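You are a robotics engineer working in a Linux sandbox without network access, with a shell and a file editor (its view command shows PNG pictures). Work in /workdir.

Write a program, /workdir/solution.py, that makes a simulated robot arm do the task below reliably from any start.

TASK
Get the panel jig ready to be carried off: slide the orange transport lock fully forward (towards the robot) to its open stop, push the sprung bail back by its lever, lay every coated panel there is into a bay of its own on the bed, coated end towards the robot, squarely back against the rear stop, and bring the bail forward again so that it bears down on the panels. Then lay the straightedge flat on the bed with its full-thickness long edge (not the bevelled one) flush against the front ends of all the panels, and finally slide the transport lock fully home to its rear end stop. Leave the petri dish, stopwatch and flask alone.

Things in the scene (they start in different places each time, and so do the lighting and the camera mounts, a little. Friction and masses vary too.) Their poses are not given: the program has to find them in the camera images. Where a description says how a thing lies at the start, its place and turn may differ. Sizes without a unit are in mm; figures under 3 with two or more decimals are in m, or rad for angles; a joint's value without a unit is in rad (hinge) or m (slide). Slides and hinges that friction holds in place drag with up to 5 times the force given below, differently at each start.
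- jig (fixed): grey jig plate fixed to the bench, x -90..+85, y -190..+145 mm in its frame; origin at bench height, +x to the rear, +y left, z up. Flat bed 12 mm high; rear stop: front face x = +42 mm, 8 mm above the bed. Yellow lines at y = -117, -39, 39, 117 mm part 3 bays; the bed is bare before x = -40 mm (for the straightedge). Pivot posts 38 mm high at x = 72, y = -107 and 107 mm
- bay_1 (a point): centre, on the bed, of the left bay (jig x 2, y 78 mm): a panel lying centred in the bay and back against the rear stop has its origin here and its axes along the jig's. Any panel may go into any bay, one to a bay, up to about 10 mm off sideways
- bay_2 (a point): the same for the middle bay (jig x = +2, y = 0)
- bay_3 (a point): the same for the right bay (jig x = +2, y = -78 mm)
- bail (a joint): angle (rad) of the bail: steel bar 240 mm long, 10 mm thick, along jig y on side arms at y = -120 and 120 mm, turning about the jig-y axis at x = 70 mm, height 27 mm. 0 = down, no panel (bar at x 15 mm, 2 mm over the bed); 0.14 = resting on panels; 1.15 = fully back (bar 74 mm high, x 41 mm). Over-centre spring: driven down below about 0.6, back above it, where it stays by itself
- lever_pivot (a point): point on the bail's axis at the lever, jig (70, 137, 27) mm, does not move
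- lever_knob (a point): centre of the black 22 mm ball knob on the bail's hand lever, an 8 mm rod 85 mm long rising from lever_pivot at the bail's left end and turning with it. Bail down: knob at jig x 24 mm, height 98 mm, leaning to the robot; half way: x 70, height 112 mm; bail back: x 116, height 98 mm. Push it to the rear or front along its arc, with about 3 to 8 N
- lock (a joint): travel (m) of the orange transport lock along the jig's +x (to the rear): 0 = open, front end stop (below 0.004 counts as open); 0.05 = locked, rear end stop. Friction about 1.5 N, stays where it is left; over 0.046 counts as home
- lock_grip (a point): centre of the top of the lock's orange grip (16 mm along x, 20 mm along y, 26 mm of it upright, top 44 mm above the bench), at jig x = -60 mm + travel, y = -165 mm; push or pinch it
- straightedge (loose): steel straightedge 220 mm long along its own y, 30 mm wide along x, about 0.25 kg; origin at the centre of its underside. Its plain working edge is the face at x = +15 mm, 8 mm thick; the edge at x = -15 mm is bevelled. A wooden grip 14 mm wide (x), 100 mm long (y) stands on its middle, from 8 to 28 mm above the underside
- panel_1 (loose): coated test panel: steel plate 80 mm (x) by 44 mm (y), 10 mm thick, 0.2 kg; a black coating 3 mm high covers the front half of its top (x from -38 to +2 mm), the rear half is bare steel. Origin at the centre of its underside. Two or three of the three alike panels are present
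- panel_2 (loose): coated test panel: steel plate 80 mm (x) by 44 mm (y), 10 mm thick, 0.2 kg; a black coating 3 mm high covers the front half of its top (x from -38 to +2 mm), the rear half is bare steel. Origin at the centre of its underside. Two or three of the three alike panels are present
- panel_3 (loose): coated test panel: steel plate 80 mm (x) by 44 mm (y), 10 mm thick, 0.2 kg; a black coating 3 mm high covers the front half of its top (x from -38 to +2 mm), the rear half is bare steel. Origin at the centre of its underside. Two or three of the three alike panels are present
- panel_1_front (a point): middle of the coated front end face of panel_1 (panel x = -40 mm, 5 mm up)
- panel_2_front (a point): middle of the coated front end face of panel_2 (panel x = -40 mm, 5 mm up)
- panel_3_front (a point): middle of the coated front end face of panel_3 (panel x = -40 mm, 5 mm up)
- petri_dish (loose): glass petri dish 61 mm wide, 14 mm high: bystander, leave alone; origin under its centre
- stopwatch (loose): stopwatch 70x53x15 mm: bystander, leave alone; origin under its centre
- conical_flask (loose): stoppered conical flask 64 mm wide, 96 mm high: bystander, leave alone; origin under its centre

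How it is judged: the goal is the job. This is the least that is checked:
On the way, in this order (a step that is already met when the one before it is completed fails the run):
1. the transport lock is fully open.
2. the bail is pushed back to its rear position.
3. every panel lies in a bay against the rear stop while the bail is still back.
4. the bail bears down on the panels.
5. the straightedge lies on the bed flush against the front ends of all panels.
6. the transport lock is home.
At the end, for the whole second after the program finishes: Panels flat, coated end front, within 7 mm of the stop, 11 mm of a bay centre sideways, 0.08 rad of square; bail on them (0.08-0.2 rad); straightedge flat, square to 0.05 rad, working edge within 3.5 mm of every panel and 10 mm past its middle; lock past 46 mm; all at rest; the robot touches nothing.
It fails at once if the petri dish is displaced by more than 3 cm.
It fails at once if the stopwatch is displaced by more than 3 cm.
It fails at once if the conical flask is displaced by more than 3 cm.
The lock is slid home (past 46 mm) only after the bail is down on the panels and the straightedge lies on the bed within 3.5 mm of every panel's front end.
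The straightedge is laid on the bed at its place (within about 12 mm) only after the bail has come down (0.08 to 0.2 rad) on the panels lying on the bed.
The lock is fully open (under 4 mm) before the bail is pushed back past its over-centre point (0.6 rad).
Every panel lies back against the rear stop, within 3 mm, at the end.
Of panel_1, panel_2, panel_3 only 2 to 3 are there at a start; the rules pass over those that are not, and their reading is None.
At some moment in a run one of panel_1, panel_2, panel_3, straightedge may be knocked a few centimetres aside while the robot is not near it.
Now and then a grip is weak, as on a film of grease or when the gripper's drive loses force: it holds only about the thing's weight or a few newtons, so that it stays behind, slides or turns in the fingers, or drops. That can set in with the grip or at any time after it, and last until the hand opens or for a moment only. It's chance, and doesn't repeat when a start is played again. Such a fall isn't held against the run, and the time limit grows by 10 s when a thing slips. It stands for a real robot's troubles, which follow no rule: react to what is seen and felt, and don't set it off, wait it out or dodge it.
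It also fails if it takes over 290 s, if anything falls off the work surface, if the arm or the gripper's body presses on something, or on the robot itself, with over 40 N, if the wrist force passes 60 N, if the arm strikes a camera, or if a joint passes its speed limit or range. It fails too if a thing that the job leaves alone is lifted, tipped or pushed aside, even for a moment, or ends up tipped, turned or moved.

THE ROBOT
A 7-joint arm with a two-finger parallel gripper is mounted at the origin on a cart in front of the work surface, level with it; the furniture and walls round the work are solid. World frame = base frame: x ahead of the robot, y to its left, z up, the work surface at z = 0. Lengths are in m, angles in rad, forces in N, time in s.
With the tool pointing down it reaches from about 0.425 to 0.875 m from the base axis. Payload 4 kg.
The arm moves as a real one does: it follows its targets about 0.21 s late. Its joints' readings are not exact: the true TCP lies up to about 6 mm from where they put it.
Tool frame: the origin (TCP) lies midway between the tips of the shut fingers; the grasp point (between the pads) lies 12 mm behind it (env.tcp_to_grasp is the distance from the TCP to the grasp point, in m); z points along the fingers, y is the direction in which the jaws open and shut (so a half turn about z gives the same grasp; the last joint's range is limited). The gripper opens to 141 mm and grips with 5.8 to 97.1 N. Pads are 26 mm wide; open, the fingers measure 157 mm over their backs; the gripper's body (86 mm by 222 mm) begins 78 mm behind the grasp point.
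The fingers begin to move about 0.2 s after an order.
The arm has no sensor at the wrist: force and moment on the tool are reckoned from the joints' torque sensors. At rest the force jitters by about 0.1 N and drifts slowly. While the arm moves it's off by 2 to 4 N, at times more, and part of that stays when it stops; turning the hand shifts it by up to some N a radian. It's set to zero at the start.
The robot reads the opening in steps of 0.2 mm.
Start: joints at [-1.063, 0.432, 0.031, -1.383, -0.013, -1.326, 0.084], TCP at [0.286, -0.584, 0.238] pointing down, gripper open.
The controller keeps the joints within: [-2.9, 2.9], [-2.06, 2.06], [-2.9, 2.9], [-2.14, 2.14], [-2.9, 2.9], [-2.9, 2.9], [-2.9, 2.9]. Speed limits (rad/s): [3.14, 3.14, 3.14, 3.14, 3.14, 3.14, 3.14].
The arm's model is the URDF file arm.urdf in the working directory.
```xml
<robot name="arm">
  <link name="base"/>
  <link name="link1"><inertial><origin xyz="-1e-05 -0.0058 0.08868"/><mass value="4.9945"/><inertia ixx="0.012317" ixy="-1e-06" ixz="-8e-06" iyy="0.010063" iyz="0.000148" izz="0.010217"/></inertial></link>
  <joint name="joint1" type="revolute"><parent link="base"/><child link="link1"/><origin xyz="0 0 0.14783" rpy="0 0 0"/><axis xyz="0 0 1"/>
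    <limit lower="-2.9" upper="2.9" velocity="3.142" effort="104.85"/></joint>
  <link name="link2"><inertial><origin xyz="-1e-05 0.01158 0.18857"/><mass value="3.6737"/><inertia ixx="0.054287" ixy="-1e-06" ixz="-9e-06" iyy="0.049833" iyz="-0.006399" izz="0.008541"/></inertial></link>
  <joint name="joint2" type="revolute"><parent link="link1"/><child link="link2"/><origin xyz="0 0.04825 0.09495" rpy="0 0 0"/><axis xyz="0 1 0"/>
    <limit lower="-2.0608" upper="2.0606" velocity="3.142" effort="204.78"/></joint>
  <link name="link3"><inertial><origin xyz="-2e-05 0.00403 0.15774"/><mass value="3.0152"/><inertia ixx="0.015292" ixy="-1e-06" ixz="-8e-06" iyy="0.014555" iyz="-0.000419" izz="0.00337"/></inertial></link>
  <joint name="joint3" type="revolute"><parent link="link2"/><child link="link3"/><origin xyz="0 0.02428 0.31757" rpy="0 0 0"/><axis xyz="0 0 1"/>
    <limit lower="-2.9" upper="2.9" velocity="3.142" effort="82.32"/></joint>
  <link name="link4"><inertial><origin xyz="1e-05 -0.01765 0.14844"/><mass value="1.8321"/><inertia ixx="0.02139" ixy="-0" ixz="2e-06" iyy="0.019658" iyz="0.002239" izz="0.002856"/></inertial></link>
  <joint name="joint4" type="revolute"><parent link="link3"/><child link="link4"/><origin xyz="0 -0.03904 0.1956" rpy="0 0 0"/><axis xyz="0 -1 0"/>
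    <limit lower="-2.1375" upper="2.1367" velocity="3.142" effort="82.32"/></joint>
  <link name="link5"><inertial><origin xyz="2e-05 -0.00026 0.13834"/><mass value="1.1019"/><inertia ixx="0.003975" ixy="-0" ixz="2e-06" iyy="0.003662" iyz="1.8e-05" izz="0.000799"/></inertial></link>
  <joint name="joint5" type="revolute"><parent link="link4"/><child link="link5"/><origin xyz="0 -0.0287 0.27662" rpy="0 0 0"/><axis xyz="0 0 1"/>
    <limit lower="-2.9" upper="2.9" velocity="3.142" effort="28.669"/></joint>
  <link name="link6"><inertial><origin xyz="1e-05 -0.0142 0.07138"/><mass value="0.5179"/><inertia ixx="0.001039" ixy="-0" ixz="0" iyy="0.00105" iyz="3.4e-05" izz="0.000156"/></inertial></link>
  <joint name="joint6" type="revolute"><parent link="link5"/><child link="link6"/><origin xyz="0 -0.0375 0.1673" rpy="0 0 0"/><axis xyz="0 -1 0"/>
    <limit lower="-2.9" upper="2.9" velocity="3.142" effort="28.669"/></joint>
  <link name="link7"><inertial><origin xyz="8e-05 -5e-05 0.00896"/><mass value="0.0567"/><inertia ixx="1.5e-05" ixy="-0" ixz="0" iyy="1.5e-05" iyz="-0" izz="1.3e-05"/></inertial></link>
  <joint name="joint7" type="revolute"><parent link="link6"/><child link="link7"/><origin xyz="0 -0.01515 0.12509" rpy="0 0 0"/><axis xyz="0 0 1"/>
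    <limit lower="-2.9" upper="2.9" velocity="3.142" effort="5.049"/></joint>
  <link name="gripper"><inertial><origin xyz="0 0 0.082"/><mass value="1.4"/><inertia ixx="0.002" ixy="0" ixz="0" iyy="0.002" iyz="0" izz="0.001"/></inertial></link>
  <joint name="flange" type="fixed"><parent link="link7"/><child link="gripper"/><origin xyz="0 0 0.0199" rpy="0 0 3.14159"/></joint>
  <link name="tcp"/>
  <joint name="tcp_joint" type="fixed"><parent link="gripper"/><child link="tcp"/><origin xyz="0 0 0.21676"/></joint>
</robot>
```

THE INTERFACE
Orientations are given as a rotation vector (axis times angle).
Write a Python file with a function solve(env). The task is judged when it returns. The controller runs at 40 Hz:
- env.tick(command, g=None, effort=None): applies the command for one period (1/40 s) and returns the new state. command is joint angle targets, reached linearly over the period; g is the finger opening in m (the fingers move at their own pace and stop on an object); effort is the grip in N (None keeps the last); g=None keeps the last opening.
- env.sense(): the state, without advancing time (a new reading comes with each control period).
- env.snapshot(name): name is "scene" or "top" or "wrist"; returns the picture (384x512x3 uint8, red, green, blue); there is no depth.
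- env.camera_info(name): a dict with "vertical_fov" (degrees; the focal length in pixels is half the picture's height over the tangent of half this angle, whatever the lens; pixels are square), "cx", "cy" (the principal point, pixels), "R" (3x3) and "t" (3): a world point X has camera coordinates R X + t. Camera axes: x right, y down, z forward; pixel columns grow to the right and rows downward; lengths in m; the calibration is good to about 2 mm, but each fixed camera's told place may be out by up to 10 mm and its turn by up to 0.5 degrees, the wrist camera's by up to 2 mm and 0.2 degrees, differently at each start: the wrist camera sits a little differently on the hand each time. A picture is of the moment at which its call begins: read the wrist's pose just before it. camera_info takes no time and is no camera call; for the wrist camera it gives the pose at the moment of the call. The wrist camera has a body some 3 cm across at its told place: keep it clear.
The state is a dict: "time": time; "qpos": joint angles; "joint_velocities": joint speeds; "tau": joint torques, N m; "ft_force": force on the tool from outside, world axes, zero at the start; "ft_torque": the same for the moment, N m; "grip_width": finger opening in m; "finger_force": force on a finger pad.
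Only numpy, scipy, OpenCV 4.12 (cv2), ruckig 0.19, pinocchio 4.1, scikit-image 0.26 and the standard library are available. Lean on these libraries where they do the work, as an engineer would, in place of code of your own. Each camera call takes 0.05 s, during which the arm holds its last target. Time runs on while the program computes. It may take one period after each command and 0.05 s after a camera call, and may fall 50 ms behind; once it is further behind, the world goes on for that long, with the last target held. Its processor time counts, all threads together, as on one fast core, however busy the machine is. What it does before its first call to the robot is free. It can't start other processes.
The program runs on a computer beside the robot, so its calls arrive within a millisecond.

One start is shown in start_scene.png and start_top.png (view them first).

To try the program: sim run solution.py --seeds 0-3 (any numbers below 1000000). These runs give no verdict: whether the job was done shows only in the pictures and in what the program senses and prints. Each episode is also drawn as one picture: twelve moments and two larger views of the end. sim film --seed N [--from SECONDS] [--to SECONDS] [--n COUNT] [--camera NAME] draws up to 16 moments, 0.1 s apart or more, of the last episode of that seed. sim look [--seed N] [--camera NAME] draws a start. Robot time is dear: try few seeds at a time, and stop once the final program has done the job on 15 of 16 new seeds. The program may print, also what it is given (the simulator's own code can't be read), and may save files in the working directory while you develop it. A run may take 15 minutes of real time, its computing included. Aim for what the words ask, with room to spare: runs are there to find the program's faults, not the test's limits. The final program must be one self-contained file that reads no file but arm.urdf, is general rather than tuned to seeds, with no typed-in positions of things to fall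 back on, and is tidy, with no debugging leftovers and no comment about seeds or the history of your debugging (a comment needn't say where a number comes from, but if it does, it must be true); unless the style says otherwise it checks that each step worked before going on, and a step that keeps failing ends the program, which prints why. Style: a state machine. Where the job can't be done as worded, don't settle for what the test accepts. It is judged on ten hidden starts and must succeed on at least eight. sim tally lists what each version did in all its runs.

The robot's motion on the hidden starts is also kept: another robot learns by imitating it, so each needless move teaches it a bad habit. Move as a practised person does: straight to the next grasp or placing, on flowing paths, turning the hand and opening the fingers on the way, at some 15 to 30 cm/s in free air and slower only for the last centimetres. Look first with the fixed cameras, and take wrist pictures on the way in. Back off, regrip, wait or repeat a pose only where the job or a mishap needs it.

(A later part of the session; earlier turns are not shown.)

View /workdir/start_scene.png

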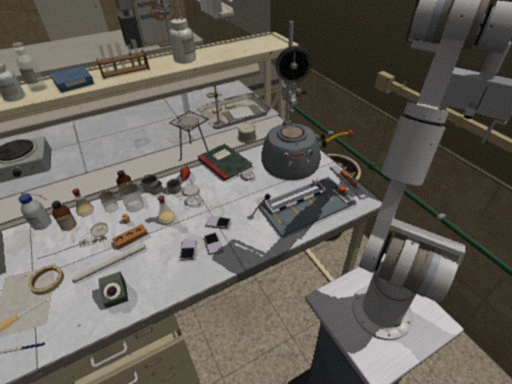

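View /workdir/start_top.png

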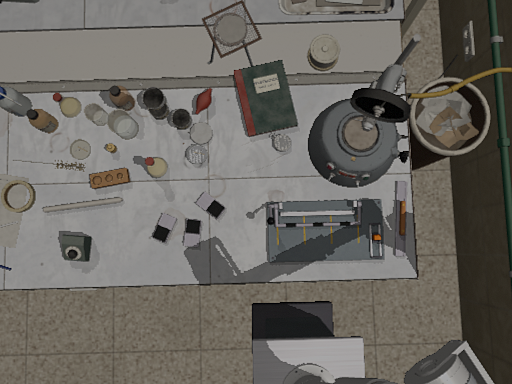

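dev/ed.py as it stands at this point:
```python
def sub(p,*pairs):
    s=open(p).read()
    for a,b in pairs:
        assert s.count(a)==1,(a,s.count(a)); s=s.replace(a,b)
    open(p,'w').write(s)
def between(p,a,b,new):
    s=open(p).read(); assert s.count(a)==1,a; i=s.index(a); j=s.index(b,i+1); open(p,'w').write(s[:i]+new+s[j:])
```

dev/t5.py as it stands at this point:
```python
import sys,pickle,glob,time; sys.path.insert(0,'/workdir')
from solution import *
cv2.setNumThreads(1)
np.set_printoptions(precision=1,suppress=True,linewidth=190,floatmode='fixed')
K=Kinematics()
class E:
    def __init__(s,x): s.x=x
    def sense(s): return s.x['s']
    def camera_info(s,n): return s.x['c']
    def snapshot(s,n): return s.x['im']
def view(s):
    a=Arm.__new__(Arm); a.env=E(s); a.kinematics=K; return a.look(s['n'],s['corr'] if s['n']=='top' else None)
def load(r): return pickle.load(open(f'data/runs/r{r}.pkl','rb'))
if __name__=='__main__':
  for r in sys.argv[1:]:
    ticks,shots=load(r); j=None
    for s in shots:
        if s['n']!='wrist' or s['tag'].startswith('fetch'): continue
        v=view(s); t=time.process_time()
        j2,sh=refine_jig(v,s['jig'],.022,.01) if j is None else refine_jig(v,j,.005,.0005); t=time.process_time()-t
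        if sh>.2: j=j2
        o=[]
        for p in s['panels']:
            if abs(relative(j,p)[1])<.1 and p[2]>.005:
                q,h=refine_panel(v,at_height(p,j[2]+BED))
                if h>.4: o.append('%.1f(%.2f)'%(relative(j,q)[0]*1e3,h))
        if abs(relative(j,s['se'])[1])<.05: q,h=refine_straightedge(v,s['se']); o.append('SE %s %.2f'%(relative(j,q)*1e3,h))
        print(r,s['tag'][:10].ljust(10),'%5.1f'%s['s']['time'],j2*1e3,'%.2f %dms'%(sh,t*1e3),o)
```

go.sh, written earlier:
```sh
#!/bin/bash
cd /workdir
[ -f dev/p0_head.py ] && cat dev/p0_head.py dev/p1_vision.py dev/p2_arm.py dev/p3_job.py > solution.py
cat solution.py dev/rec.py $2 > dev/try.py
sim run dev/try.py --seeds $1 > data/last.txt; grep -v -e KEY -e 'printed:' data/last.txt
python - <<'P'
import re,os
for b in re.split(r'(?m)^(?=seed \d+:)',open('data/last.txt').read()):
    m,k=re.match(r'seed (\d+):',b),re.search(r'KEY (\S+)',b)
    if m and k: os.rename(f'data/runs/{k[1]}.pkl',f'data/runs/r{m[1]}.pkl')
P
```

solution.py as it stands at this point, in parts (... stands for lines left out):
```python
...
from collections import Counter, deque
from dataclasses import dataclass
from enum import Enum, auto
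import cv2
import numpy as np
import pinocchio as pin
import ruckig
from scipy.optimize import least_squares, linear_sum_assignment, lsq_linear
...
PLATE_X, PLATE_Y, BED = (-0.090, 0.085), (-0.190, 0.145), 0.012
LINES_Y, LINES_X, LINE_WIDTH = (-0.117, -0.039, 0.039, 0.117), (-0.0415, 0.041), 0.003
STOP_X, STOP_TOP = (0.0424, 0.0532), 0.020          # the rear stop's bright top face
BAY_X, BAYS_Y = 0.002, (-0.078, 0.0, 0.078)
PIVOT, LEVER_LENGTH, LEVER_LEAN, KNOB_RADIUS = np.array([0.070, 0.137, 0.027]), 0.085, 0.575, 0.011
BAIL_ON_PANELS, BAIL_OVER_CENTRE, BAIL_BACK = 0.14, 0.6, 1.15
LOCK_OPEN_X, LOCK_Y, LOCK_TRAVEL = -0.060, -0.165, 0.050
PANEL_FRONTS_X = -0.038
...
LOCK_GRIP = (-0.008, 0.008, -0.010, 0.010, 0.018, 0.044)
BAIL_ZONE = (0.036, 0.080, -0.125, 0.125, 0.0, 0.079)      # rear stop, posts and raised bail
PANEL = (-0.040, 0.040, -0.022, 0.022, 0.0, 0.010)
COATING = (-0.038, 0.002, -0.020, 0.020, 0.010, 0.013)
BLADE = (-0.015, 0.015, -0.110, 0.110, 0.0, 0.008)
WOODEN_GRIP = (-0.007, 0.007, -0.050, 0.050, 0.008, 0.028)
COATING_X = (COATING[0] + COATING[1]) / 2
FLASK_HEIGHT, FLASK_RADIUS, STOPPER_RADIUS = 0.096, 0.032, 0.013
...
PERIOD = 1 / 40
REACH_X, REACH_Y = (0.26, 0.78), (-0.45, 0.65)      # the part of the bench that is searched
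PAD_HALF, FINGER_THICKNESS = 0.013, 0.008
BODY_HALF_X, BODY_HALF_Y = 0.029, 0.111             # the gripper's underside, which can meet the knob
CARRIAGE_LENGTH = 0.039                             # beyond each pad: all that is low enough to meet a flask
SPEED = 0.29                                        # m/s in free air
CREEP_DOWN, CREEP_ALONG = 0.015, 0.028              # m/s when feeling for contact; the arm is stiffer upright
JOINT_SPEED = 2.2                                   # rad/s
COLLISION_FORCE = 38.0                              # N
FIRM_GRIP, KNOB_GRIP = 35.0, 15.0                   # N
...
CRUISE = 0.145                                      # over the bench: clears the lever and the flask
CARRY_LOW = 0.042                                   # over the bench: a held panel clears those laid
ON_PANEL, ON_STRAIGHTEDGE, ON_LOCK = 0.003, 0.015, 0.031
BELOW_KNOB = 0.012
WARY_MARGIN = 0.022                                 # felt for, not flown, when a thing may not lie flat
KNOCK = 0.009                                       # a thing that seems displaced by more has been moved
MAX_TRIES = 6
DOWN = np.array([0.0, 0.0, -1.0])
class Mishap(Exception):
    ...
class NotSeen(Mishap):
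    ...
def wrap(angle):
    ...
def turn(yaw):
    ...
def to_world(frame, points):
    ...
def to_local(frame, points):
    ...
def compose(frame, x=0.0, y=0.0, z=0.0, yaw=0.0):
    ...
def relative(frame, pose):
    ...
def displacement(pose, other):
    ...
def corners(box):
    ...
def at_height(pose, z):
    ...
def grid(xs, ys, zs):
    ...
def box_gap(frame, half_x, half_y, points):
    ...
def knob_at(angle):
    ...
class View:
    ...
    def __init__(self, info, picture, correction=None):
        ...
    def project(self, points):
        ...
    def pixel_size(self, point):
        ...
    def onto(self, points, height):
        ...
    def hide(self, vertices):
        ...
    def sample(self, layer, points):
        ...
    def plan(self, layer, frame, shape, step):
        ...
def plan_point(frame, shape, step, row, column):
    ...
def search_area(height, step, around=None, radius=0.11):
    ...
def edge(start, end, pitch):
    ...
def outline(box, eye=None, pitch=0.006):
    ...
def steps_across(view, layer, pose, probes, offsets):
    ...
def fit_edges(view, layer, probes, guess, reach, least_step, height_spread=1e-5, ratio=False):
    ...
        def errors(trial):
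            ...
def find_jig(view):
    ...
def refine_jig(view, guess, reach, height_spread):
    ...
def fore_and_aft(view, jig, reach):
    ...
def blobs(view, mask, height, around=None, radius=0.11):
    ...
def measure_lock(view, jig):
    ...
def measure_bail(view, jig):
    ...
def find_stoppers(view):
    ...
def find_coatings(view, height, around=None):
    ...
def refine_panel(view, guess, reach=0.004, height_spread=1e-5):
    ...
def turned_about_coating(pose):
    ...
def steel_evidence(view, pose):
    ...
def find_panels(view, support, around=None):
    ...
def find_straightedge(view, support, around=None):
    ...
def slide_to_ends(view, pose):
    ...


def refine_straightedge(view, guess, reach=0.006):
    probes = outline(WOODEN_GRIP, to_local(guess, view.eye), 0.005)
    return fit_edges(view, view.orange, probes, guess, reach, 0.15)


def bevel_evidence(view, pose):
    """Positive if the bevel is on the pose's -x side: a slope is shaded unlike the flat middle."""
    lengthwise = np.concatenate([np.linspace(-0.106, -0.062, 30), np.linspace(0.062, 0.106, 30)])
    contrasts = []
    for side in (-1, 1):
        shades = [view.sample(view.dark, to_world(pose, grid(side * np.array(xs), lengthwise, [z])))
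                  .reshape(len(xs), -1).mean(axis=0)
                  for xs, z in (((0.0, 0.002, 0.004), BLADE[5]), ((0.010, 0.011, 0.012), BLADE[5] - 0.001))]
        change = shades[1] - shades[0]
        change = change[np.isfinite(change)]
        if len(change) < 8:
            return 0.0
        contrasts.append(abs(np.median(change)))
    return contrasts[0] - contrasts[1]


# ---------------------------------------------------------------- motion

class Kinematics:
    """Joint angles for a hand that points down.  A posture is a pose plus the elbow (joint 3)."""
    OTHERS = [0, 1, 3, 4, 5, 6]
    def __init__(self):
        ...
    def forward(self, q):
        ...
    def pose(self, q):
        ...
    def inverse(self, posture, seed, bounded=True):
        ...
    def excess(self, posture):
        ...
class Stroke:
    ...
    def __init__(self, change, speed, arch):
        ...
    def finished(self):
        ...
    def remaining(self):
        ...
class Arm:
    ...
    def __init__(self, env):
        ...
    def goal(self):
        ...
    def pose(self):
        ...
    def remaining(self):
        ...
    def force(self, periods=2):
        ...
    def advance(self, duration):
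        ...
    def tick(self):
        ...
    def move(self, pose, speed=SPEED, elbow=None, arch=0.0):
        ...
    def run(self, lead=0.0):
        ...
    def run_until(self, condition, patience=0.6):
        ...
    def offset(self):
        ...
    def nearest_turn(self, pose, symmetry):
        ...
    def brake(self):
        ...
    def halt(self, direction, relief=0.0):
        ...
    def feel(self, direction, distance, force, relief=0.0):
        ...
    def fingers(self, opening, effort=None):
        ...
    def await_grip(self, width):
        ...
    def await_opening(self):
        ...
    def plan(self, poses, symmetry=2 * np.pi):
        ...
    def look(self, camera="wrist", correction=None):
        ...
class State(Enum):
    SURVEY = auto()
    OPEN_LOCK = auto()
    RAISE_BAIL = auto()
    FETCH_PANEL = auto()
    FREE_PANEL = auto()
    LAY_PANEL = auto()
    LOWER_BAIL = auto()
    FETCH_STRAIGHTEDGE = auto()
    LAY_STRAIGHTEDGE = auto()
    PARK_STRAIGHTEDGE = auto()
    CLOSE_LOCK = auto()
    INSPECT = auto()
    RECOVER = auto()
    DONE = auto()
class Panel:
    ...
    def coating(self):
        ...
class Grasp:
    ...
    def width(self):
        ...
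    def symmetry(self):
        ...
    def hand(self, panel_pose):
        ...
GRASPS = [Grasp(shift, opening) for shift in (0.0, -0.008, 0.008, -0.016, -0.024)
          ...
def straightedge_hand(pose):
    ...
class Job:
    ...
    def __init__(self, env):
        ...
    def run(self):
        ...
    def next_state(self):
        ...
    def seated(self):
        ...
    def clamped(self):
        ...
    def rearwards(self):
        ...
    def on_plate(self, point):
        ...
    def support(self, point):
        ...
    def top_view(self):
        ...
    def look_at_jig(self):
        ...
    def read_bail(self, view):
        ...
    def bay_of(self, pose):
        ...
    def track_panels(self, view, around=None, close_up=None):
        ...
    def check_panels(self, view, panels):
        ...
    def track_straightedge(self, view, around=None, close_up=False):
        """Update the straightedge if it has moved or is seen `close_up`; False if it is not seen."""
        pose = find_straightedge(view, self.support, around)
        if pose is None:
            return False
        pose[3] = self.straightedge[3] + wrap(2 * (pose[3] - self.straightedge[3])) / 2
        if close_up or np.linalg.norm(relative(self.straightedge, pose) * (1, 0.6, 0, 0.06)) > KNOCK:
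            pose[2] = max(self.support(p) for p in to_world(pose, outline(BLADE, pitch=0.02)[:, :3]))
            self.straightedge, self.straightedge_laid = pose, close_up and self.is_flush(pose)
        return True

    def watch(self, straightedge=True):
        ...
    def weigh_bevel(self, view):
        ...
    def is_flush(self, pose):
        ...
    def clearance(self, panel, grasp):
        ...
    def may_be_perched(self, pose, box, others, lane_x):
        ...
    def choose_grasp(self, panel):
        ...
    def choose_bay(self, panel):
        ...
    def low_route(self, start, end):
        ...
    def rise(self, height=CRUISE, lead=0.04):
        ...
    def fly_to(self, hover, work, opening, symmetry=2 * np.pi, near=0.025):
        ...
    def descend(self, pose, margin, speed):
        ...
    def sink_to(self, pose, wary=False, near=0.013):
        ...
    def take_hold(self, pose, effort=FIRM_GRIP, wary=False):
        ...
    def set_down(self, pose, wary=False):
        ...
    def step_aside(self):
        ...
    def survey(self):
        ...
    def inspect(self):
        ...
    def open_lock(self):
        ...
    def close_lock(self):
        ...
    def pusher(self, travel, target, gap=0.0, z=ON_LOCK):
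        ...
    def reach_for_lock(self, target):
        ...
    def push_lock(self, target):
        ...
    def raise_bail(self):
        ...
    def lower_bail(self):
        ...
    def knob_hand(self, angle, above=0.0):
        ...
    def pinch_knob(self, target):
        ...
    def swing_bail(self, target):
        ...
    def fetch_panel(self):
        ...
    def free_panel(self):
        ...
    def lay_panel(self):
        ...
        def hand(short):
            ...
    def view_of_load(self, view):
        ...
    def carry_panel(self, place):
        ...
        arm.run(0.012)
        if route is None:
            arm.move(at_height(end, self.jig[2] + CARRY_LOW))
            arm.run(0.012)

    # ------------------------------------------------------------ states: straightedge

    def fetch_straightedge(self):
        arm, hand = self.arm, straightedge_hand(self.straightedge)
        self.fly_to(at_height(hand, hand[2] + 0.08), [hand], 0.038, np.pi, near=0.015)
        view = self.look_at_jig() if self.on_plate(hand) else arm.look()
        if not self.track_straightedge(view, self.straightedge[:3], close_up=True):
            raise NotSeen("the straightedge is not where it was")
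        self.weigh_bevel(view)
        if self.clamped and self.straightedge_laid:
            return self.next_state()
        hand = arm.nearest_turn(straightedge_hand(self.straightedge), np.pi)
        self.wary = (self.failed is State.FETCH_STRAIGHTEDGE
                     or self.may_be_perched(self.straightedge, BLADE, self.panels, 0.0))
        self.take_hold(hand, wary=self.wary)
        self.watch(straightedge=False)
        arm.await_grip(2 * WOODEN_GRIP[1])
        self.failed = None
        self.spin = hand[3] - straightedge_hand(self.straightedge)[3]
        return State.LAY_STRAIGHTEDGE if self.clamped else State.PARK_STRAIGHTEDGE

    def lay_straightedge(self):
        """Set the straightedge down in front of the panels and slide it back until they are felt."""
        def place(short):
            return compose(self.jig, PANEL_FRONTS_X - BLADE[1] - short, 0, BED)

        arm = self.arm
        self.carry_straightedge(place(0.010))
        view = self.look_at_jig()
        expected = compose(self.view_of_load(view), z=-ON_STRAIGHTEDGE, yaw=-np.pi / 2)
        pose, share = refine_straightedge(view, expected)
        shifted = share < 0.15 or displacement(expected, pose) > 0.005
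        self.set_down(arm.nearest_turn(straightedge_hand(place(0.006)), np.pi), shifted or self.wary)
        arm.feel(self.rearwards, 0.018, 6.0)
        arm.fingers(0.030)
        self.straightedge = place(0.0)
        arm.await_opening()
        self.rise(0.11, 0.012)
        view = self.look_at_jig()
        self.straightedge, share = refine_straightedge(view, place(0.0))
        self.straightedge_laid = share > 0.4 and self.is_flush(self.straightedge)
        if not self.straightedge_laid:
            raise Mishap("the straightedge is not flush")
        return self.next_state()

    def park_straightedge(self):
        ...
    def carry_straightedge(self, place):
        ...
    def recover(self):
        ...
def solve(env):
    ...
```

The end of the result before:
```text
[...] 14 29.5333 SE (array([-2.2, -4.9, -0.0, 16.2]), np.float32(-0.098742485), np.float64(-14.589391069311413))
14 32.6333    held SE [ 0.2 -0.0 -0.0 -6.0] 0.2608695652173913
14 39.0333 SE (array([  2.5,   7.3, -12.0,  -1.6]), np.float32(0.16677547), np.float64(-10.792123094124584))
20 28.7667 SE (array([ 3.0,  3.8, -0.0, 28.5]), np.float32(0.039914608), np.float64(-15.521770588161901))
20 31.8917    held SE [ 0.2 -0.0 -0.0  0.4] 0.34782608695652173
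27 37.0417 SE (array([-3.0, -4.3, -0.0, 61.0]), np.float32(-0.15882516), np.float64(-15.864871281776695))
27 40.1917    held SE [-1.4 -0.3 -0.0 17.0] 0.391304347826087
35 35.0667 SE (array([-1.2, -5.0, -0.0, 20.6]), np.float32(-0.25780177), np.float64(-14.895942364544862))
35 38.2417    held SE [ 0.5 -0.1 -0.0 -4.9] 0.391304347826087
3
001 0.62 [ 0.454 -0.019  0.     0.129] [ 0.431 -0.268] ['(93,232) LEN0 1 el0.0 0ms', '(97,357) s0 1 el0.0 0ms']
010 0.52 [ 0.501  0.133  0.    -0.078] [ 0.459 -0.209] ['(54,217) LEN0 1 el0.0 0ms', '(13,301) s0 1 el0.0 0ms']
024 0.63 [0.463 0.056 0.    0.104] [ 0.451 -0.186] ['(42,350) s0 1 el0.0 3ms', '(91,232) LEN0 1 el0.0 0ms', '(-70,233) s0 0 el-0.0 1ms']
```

```bash
cd /workdir; python - <<'E'
import sys; sys.path.insert(0,'dev')
from ed import *
P='solution.py'
sub(P,("* (1, 0.6, 0, 0.06))","* (1, 0.45, 0, 0.06))"),("change = change[np.isfinite(change)]","change = change[np.abs(np.nan_to_num(change, nan=1.0)) < 0.6]"))
E
cat > dev/t8.py <<'E'
from t5 import *
import solution
def prof(v,p):
    ys=np.concatenate([np.linspace(-0.106, -0.062, 30), np.linspace(0.062, 0.106, 30)]); xs=np.arange(-.02,.0201,.0005)
    g=v.sample(v.dark,to_world(p,grid(xs,ys,[.0075]))).reshape(len(xs),-1); g=g-g[36:45].mean(0); return xs,np.nanmedian(g,axis=1)
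im=np.full((1500,1500,3),255,np.uint8)
for k,r in enumerate(sys.argv[1:]):
    ticks,shots=load(r); o=[]; W=[s for s in shots if s['n']=='wrist']
    a=[s for s in W if s['tag']=='fetch_straightedge'][0]; b=[s for s in W if s['tag']=='lay_straightedge' and s['s']['grip_width']<.016][0]
    v=view(a); q=find_straightedge(v,lambda _:a['jig'][2],a['se'][:3]); q[3]=q[3]%np.pi
    v2=view(b); q2=compose(v2.hand,z=-ON_STRAIGHTEDGE,yaw=np.pi/2); q2,_=refine_straightedge(v2,q2)
    print(r,'%.3f %.3f'%(bevel_evidence(v,q),bevel_evidence(v2,q2)))
    for c,(vv,qq) in enumerate(((v,q),(v2,q2))):
        xs,g=prof(vv,qq); ok=np.isfinite(g); x0=370+c*750
        cv2.polylines(im,[np.c_[x0+xs[ok]*17000,70+k*120+g[ok]*200].astype(np.int32)],False,(0,0,0)); cv2.putText(im,r,(5,70+k*120),0,.6,(0,0,255))
        for x in (-15,-7,7,15): cv2.line(im,(x0+x*17,0),(x0+x*17,1500),(255,200,200))
cv2.imwrite('m.png',im)
E
python -W ignore dev/t8.py 0 1 2 3 4 5 10 11 14 20 27 35
```

View /workdir/m.png

```text
0 0.191 0.117
1 0.081 0.176
2 0.280 0.091
3 0.272 0.214
4 0.186 0.198
5 0.209 0.221
10 0.173 0.247
11 0.328 0.313
14 0.099 0.125
20 0.040 -0.030
27 0.159 0.214
35 0.257 0.150
```

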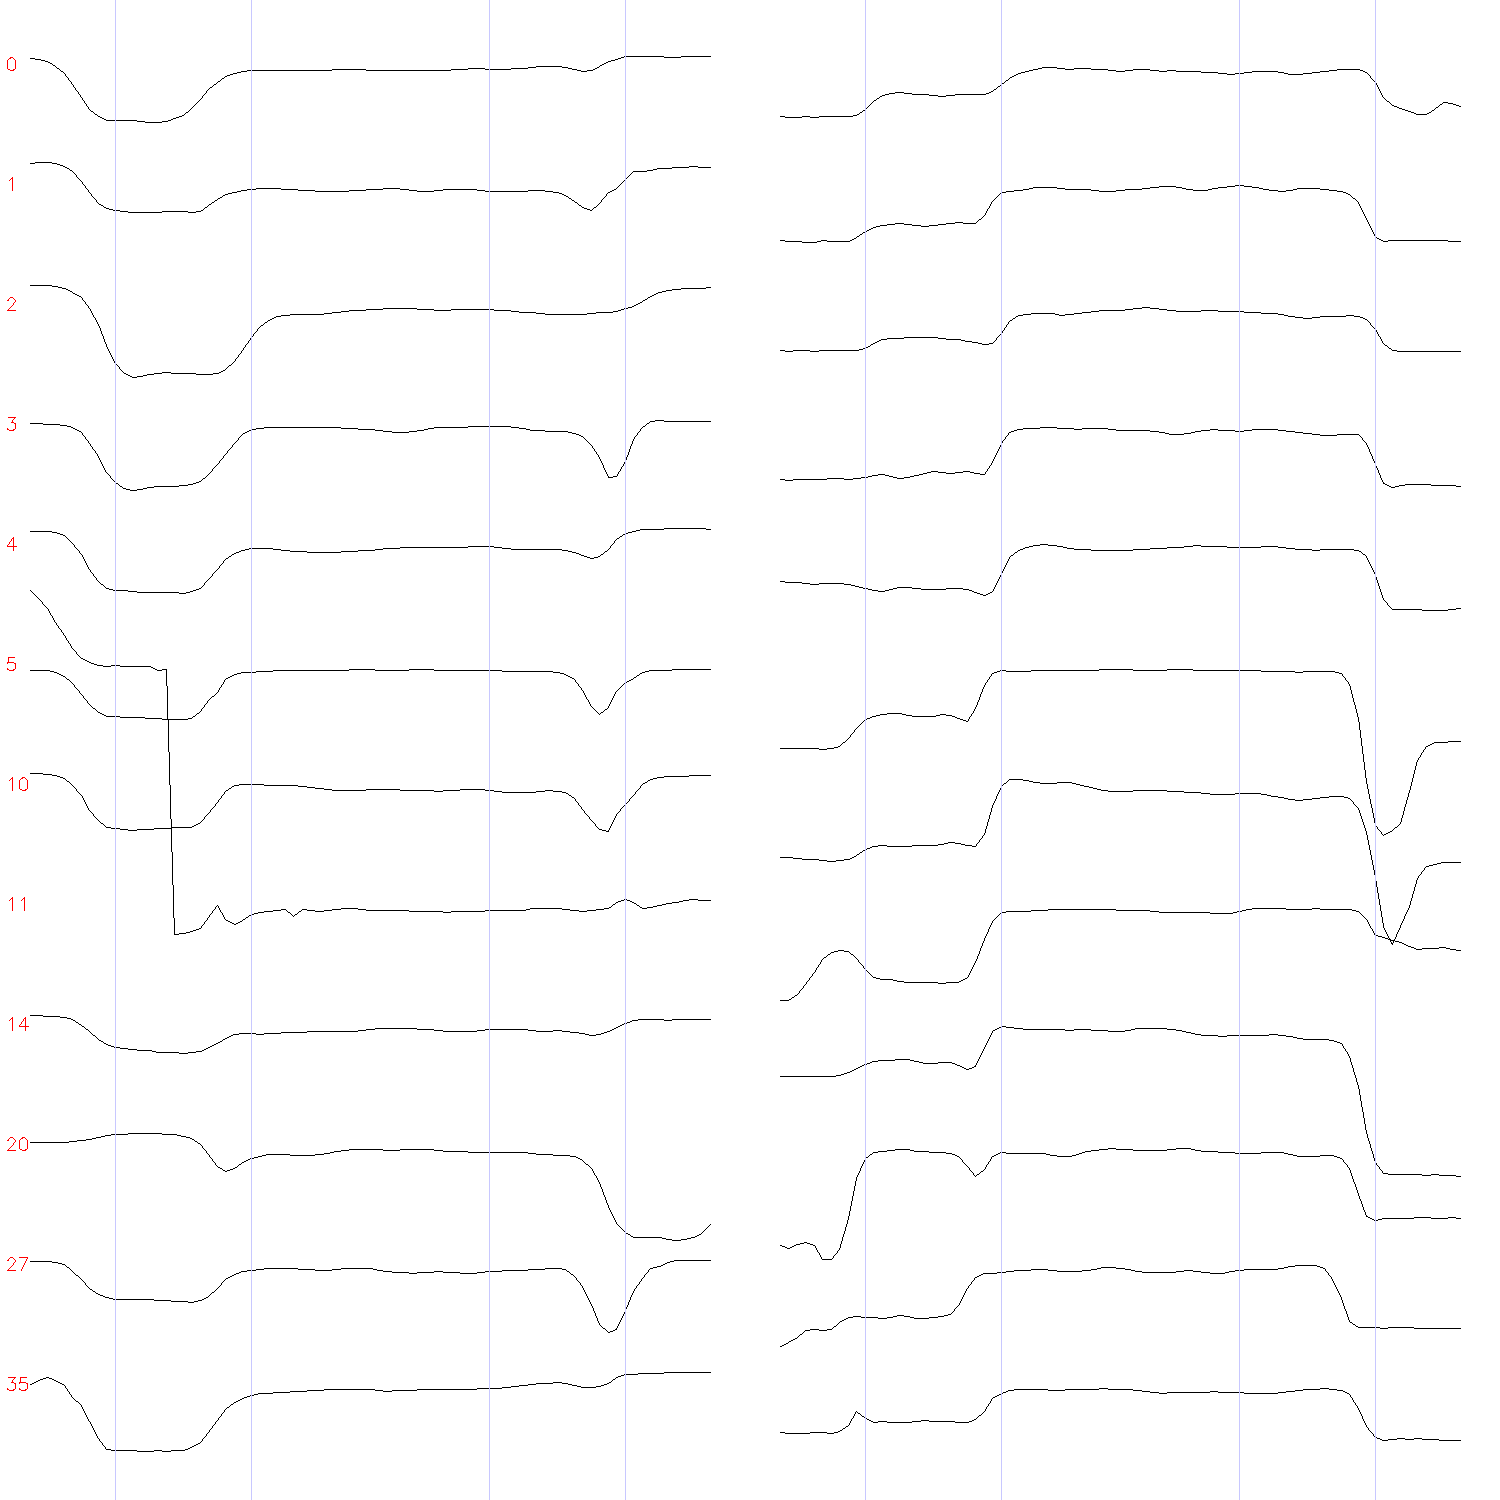

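```bash
cd /workdir; python - <<'E'
import sys; sys.path.insert(0,'dev')
from ed import *
P='solution.py'
between(P,"def bevel_evidence(","\n\n# ------",'''def bevel_evidence(view, pose):
    """Positive if the bevel is on the pose's -x side: the shade changes across its crease."""
    lengthwise = np.concatenate([np.linspace(-0.106, -0.060, 30), np.linspace(0.060, 0.106, 30)])
    across = np.linspace(0.005, 0.0105, 12)
    changes = []
    for side in (-1, 1):
        shades = view.sample(view.dark, to_world(pose, grid(side * across, lengthwise, [BLADE[5]])))
        shades = shades.reshape(len(across), -1)
        shades = shades[:, np.ptp(np.nan_to_num(shades), axis=0) < 0.7]
        shades = shades[:, np.isfinite(shades[0])]
        if shades.shape[1] < 5:
            return 0.0
        changes.append(np.ptp(np.median(shades - shades[0], axis=1)))
    return changes[0] - changes[1]
''')
E
python -W ignore dev/t8.py 0 1 2 3 4 5 10 11 14 20 27 35 | tr '\n' ';'
cat > dev/inj.py <<'E'

_done=set()
def _inject(s,g,effort):
    j=s.job; a=j.arm; t=a.state['time']
    if j.jig is None: return g,effort
    y=relative(j.jig,a.pose)[1]
    n=sum(p.bay is not None for p in j.panels)
    off=((hash(round(j.parking[0],2))%5)-2)*0.012
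    key=None
    if s.tag=='lay_panel' and a.held_width:
        if n==0 and y<0.165+off: key='p0'
        if n==1 and y<0.11+off: key='p1'
    if s.tag=='lay_straightedge' and a.held_width and y>-0.17+2*off: key='se'
    if key and key not in _done: _done.add(key); s.until=t+0.25; s.ev.append('DROP')
    if t<getattr(s,'until',-1): return 0.056 if s.tag!='lay_straightedge' and j.failed is not State.LAY_STRAIGHTEDGE else 0.026,effort
    return g,effort
E
dev/go.sh 10,6,8,12 dev/inj.py
```

```text
0 0.178 0.119;1 0.105 0.156;2 0.273 0.119;3 0.262 0.214;4 0.205 0.230;5 0.232 0.247;10 0.194 0.295;11 0.263 0.154;14 0.094 0.198;20 0.132 0.094;27 0.143 0.196;35 0.246 0.153;seed 10: ran (60.14 s, 0.42 s of it while the program computed)
  peaks (forces smoothed over 0.04 s; joint_speed as a share of its limit): {'wrist_N': 23.09, 'joint_speed': 0.64}
    25.5 s, LAY_PANEL: the load slipped out of the fingers.
    26.5 s, FETCH_PANEL: the panel is not where it was.
    45.9 s, LAY_STRAIGHTEDGE: the load slipped out of the fingers.
    sur@0 opeloc@0 [-36.9 -165.8 30.5] raibai@5 fetpan@9 laypan@11 DROP [-31.7 -77.8 16.0] fetpan@15 laypan@17 [-3.2 -78.9 15.1] [2.8 -78.1 15.2] fetpan@20 laypan@23 DROP rec@25 fetpan@27 rec@27 fetpan@28 [NOTOUCH-8.2 84.3 15.2] laypan@33 [-4.0 78.1 14.8] [1.2 80.3 14.8] lowbai@37 fetstr@40 bev0.20 laystr@44 DROP rec@46 fetstr@47 bev0.29 [NOTOUCH-68.0 -28.3 27.2] laystr@50 [-59.0 0.1 26.6] [-54.1 1.1 26.6] cloloc@54 [-29.0 -165.2 30.3] ins@58
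    end 58.5 jig [ 0.4982  0.1272 -0.0026 -0.0428] bail 0.14 elbow -0.60
    panels [[1.6, -76.5, 12.0, -1.3], [1.5, 82.1, 12.0, 1.7]] edge [-53.1   2.   12.    4.4]
seed 6: ran (47.1 s, 0.53 s of it while the program computed)
  peaks (forces smoothed over 0.04 s; joint_speed as a share of its limit): {'wrist_N': 22.27, 'joint_speed': 0.5}
    12.1 s, LAY_PANEL: the load slipped out of the fingers.
    16.3 s, LAY_PANEL: the load slipped out of the fingers.
    26.9 s, LAY_PANEL: the load slipped out of the fingers.
    31.1 s, LAY_PANEL: the load slipped out of the fingers.
    32.6 s, FETCH_PANEL: the panel is not where it was.
    35.6 s, FETCH_PANEL: the panel is not where it was.
    38.4 s, FETCH_PANEL: the panel is not where it was.
    41.2 s, FETCH_PANEL: the panel is not where it was.
    44.0 s, FETCH_PANEL: the panel is not where it was.
    Giving up: FETCH_PANEL has come round too often.  Last mishap: the panel is not where it was.
    sur@0 opeloc@0 [-37.7 -164.0 31.0] raibai@5 fetpan@9 laypan@12 rec@12 fetpan@13 laypan@14 DROP rec@16 fetpan@17 fetpan@18 laypan@20 [-4.1 77.9 15.6] [1.4 78.9 15.6] fetpan@23 fetpan@25 laypan@27 rec@27 fetpan@28 laypan@29 DROP rec@31 fetpan@32 rec@33 fetpan@34 rec@36 fetpan@37 rec@38 fetpan@40 rec@41 fetpan@43 rec@44
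    end 45.6 jig [ 0.4702  0.0513 -0.0005  0.0665] bail 1.15 elbow -0.15
    panels [[51.3, 400.9, 0.0, -1470.9], [-5.7, -40.4, 12.0, 199.1], [-12.1, 55.7, 12.0, 879.0]] edge [  -38.   -240.7    -0.  -1536.6]
seed 8: ran (84.97 s, 0.42 s of it while the program computed)
  peaks (forces smoothed over 0.04 s; joint_speed as a share of its limit): {'wrist_N': 26.92, 'joint_speed': 0.51}
    12.8 s, LAY_PANEL: the load slipped out of the fingers.
    25.2 s, LAY_PANEL: the load slipped out of the fingers.
    26.6 s, FETCH_PANEL: the panel is not where it was.
    37.6 s, LAY_PANEL: the panel is not seated.
    45.2 s, LAY_PANEL: the panel is not seated.
    52.9 s, LAY_PANEL: the panel is not seated.
    60.5 s, LAY_PANEL: the panel is not seated.
    68.0 s, LAY_PANEL: the panel is not seated.
    75.7 s, LAY_PANEL: the panel is not seated.
    83.3 s, LAY_PANEL: the panel is not seated.
    Giving up: FETCH_PANEL has come round too often.  Last mishap: the panel is not seated.
    sur@0 opeloc@0 [-37.5 -163.4 30.1] raibai@5 fetpan@9 laypan@11 DROP rec@13 fetpan@14 fetpan@15 laypan@17 [-3.6 77.9 15.6] [2.7 78.4 15.6] fetpan@20 laypan@23 DROP rec@25 fetpan@26 rec@27 fetpan@28 [NOTOUCH-35.0 31.0 15.2] laypan@33 [-27.9 -0.1 13.9] [NOTOUCH-10.4 -0.1 14.7] rec@38 fetpan@38 [NOTOUCH14.2 -0.6 15.1] laypan@41 [-3.9 0.0 14.8] [NOTOUCH14.5 -0.6 15.7] rec@45 fetpan@45 [NOTOUCH13.5 0.5 15.1] laypan@48 [-3.9 0.1 14.8] [NOTOUCH14.4 -0.2 15.5] rec@53 fetpan@53 [NOTOUCH14.0 1.1 15.1] laypan@56 [-3.9 0.1 14.8] [NOTOUCH14.5 -0.5 15.6] rec@60 fetpan@61 [NOTOUCH14.3 0.6 15.1] laypan@64 [-3.9 0.1 14.7] [NOTOUCH14.4 -0.2 15.4] rec@68 fetpan@68 [NOTOUCH14.3 1.0 15.1] laypan@71 [-3.9 0.1 14.7] [NOTOUCH14.7 -0.2 15.5] rec@76 fetpan@76 [NOTOUCH14.6 1.0 15.2] laypan@79 [-3.9 0.0 14.8] [NOTOUCH14.5 -0.2 15.5] rec@83
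    end 83.5 jig [ 0.463   0.0019 -0.      0.0586] bail 1.15 elbow -0.45
    panels [[2.0, 79.1, 12.0, -4.0], [2.0, 0.0, 12.0, 1.0], [89.9, 442.7, -0.0, -367.3]] edge [ -26.9 -250.3   -0.  1386.2]
seed 12: ran (67.08 s, 0.47 s of it while the program computed)
  peaks (forces smoothed over 0.04 s; joint_speed as a share of its limit): {'wrist_N': 23.35, 'joint_speed': 0.71}
    14.4 s, LAY_PANEL: the load slipped out of the fingers.
    26.6 s, LAY_PANEL: the load slipped out of the fingers.
    49.4 s, LAY_STRAIGHTEDGE: the load slipped out of the fingers.
    50.6 s, FETCH_STRAIGHTEDGE: the straightedge is not where it was.
    sur@0 opeloc@0 [-38.7 -163.9 31.4] raibai@5 fetpan@9 laypan@12 DROP rec@14 fetpan@15 fetpan@16 laypan@18 [-3.6 77.8 15.4] [1.0 77.6 15.4] fetpan@22 laypan@25 DROP rec@27 fetpan@28 fetpan@28 laypan@30 [-3.4 -0.9 15.3] [1.4 -0.5 15.3] fetpan@33 laypan@36 [-3.1 -77.6 15.9] [1.7 -77.7 16.0] lowbai@40 fetstr@44 bev0.27 laystr@47 DROP rec@49 fetstr@50 rec@51 fetstr@52 bev0.28 [NOTOUCH-55.9 -97.2 27.1] laystr@57 [-59.0 0.0 26.8] [-52.8 -0.6 26.9] cloloc@61 [-29.9 -165.4 30.8] ins@65
    end 65.5 jig [ 0.4894  0.047  -0.0003  0.0426] bail 0.14 elbow -0.45
    panels [[1.3, 77.8, 12.0, 8.8], [1.3, -0.2, 12.0, -2.0], [1.7, -77.5, 12.0, 2.9]] edge [-53.5  -0.8  12.   25.3]
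seed 6 drawn, picture: /workdir/pics/film_97_6.png
seed 8 drawn, picture: /workdir/pics/film_97_8.png
seed 10 drawn, picture: /workdir/pics/film_97_10.png
seed 12 drawn, picture: /workdir/pics/film_97_12.png
4 run
```

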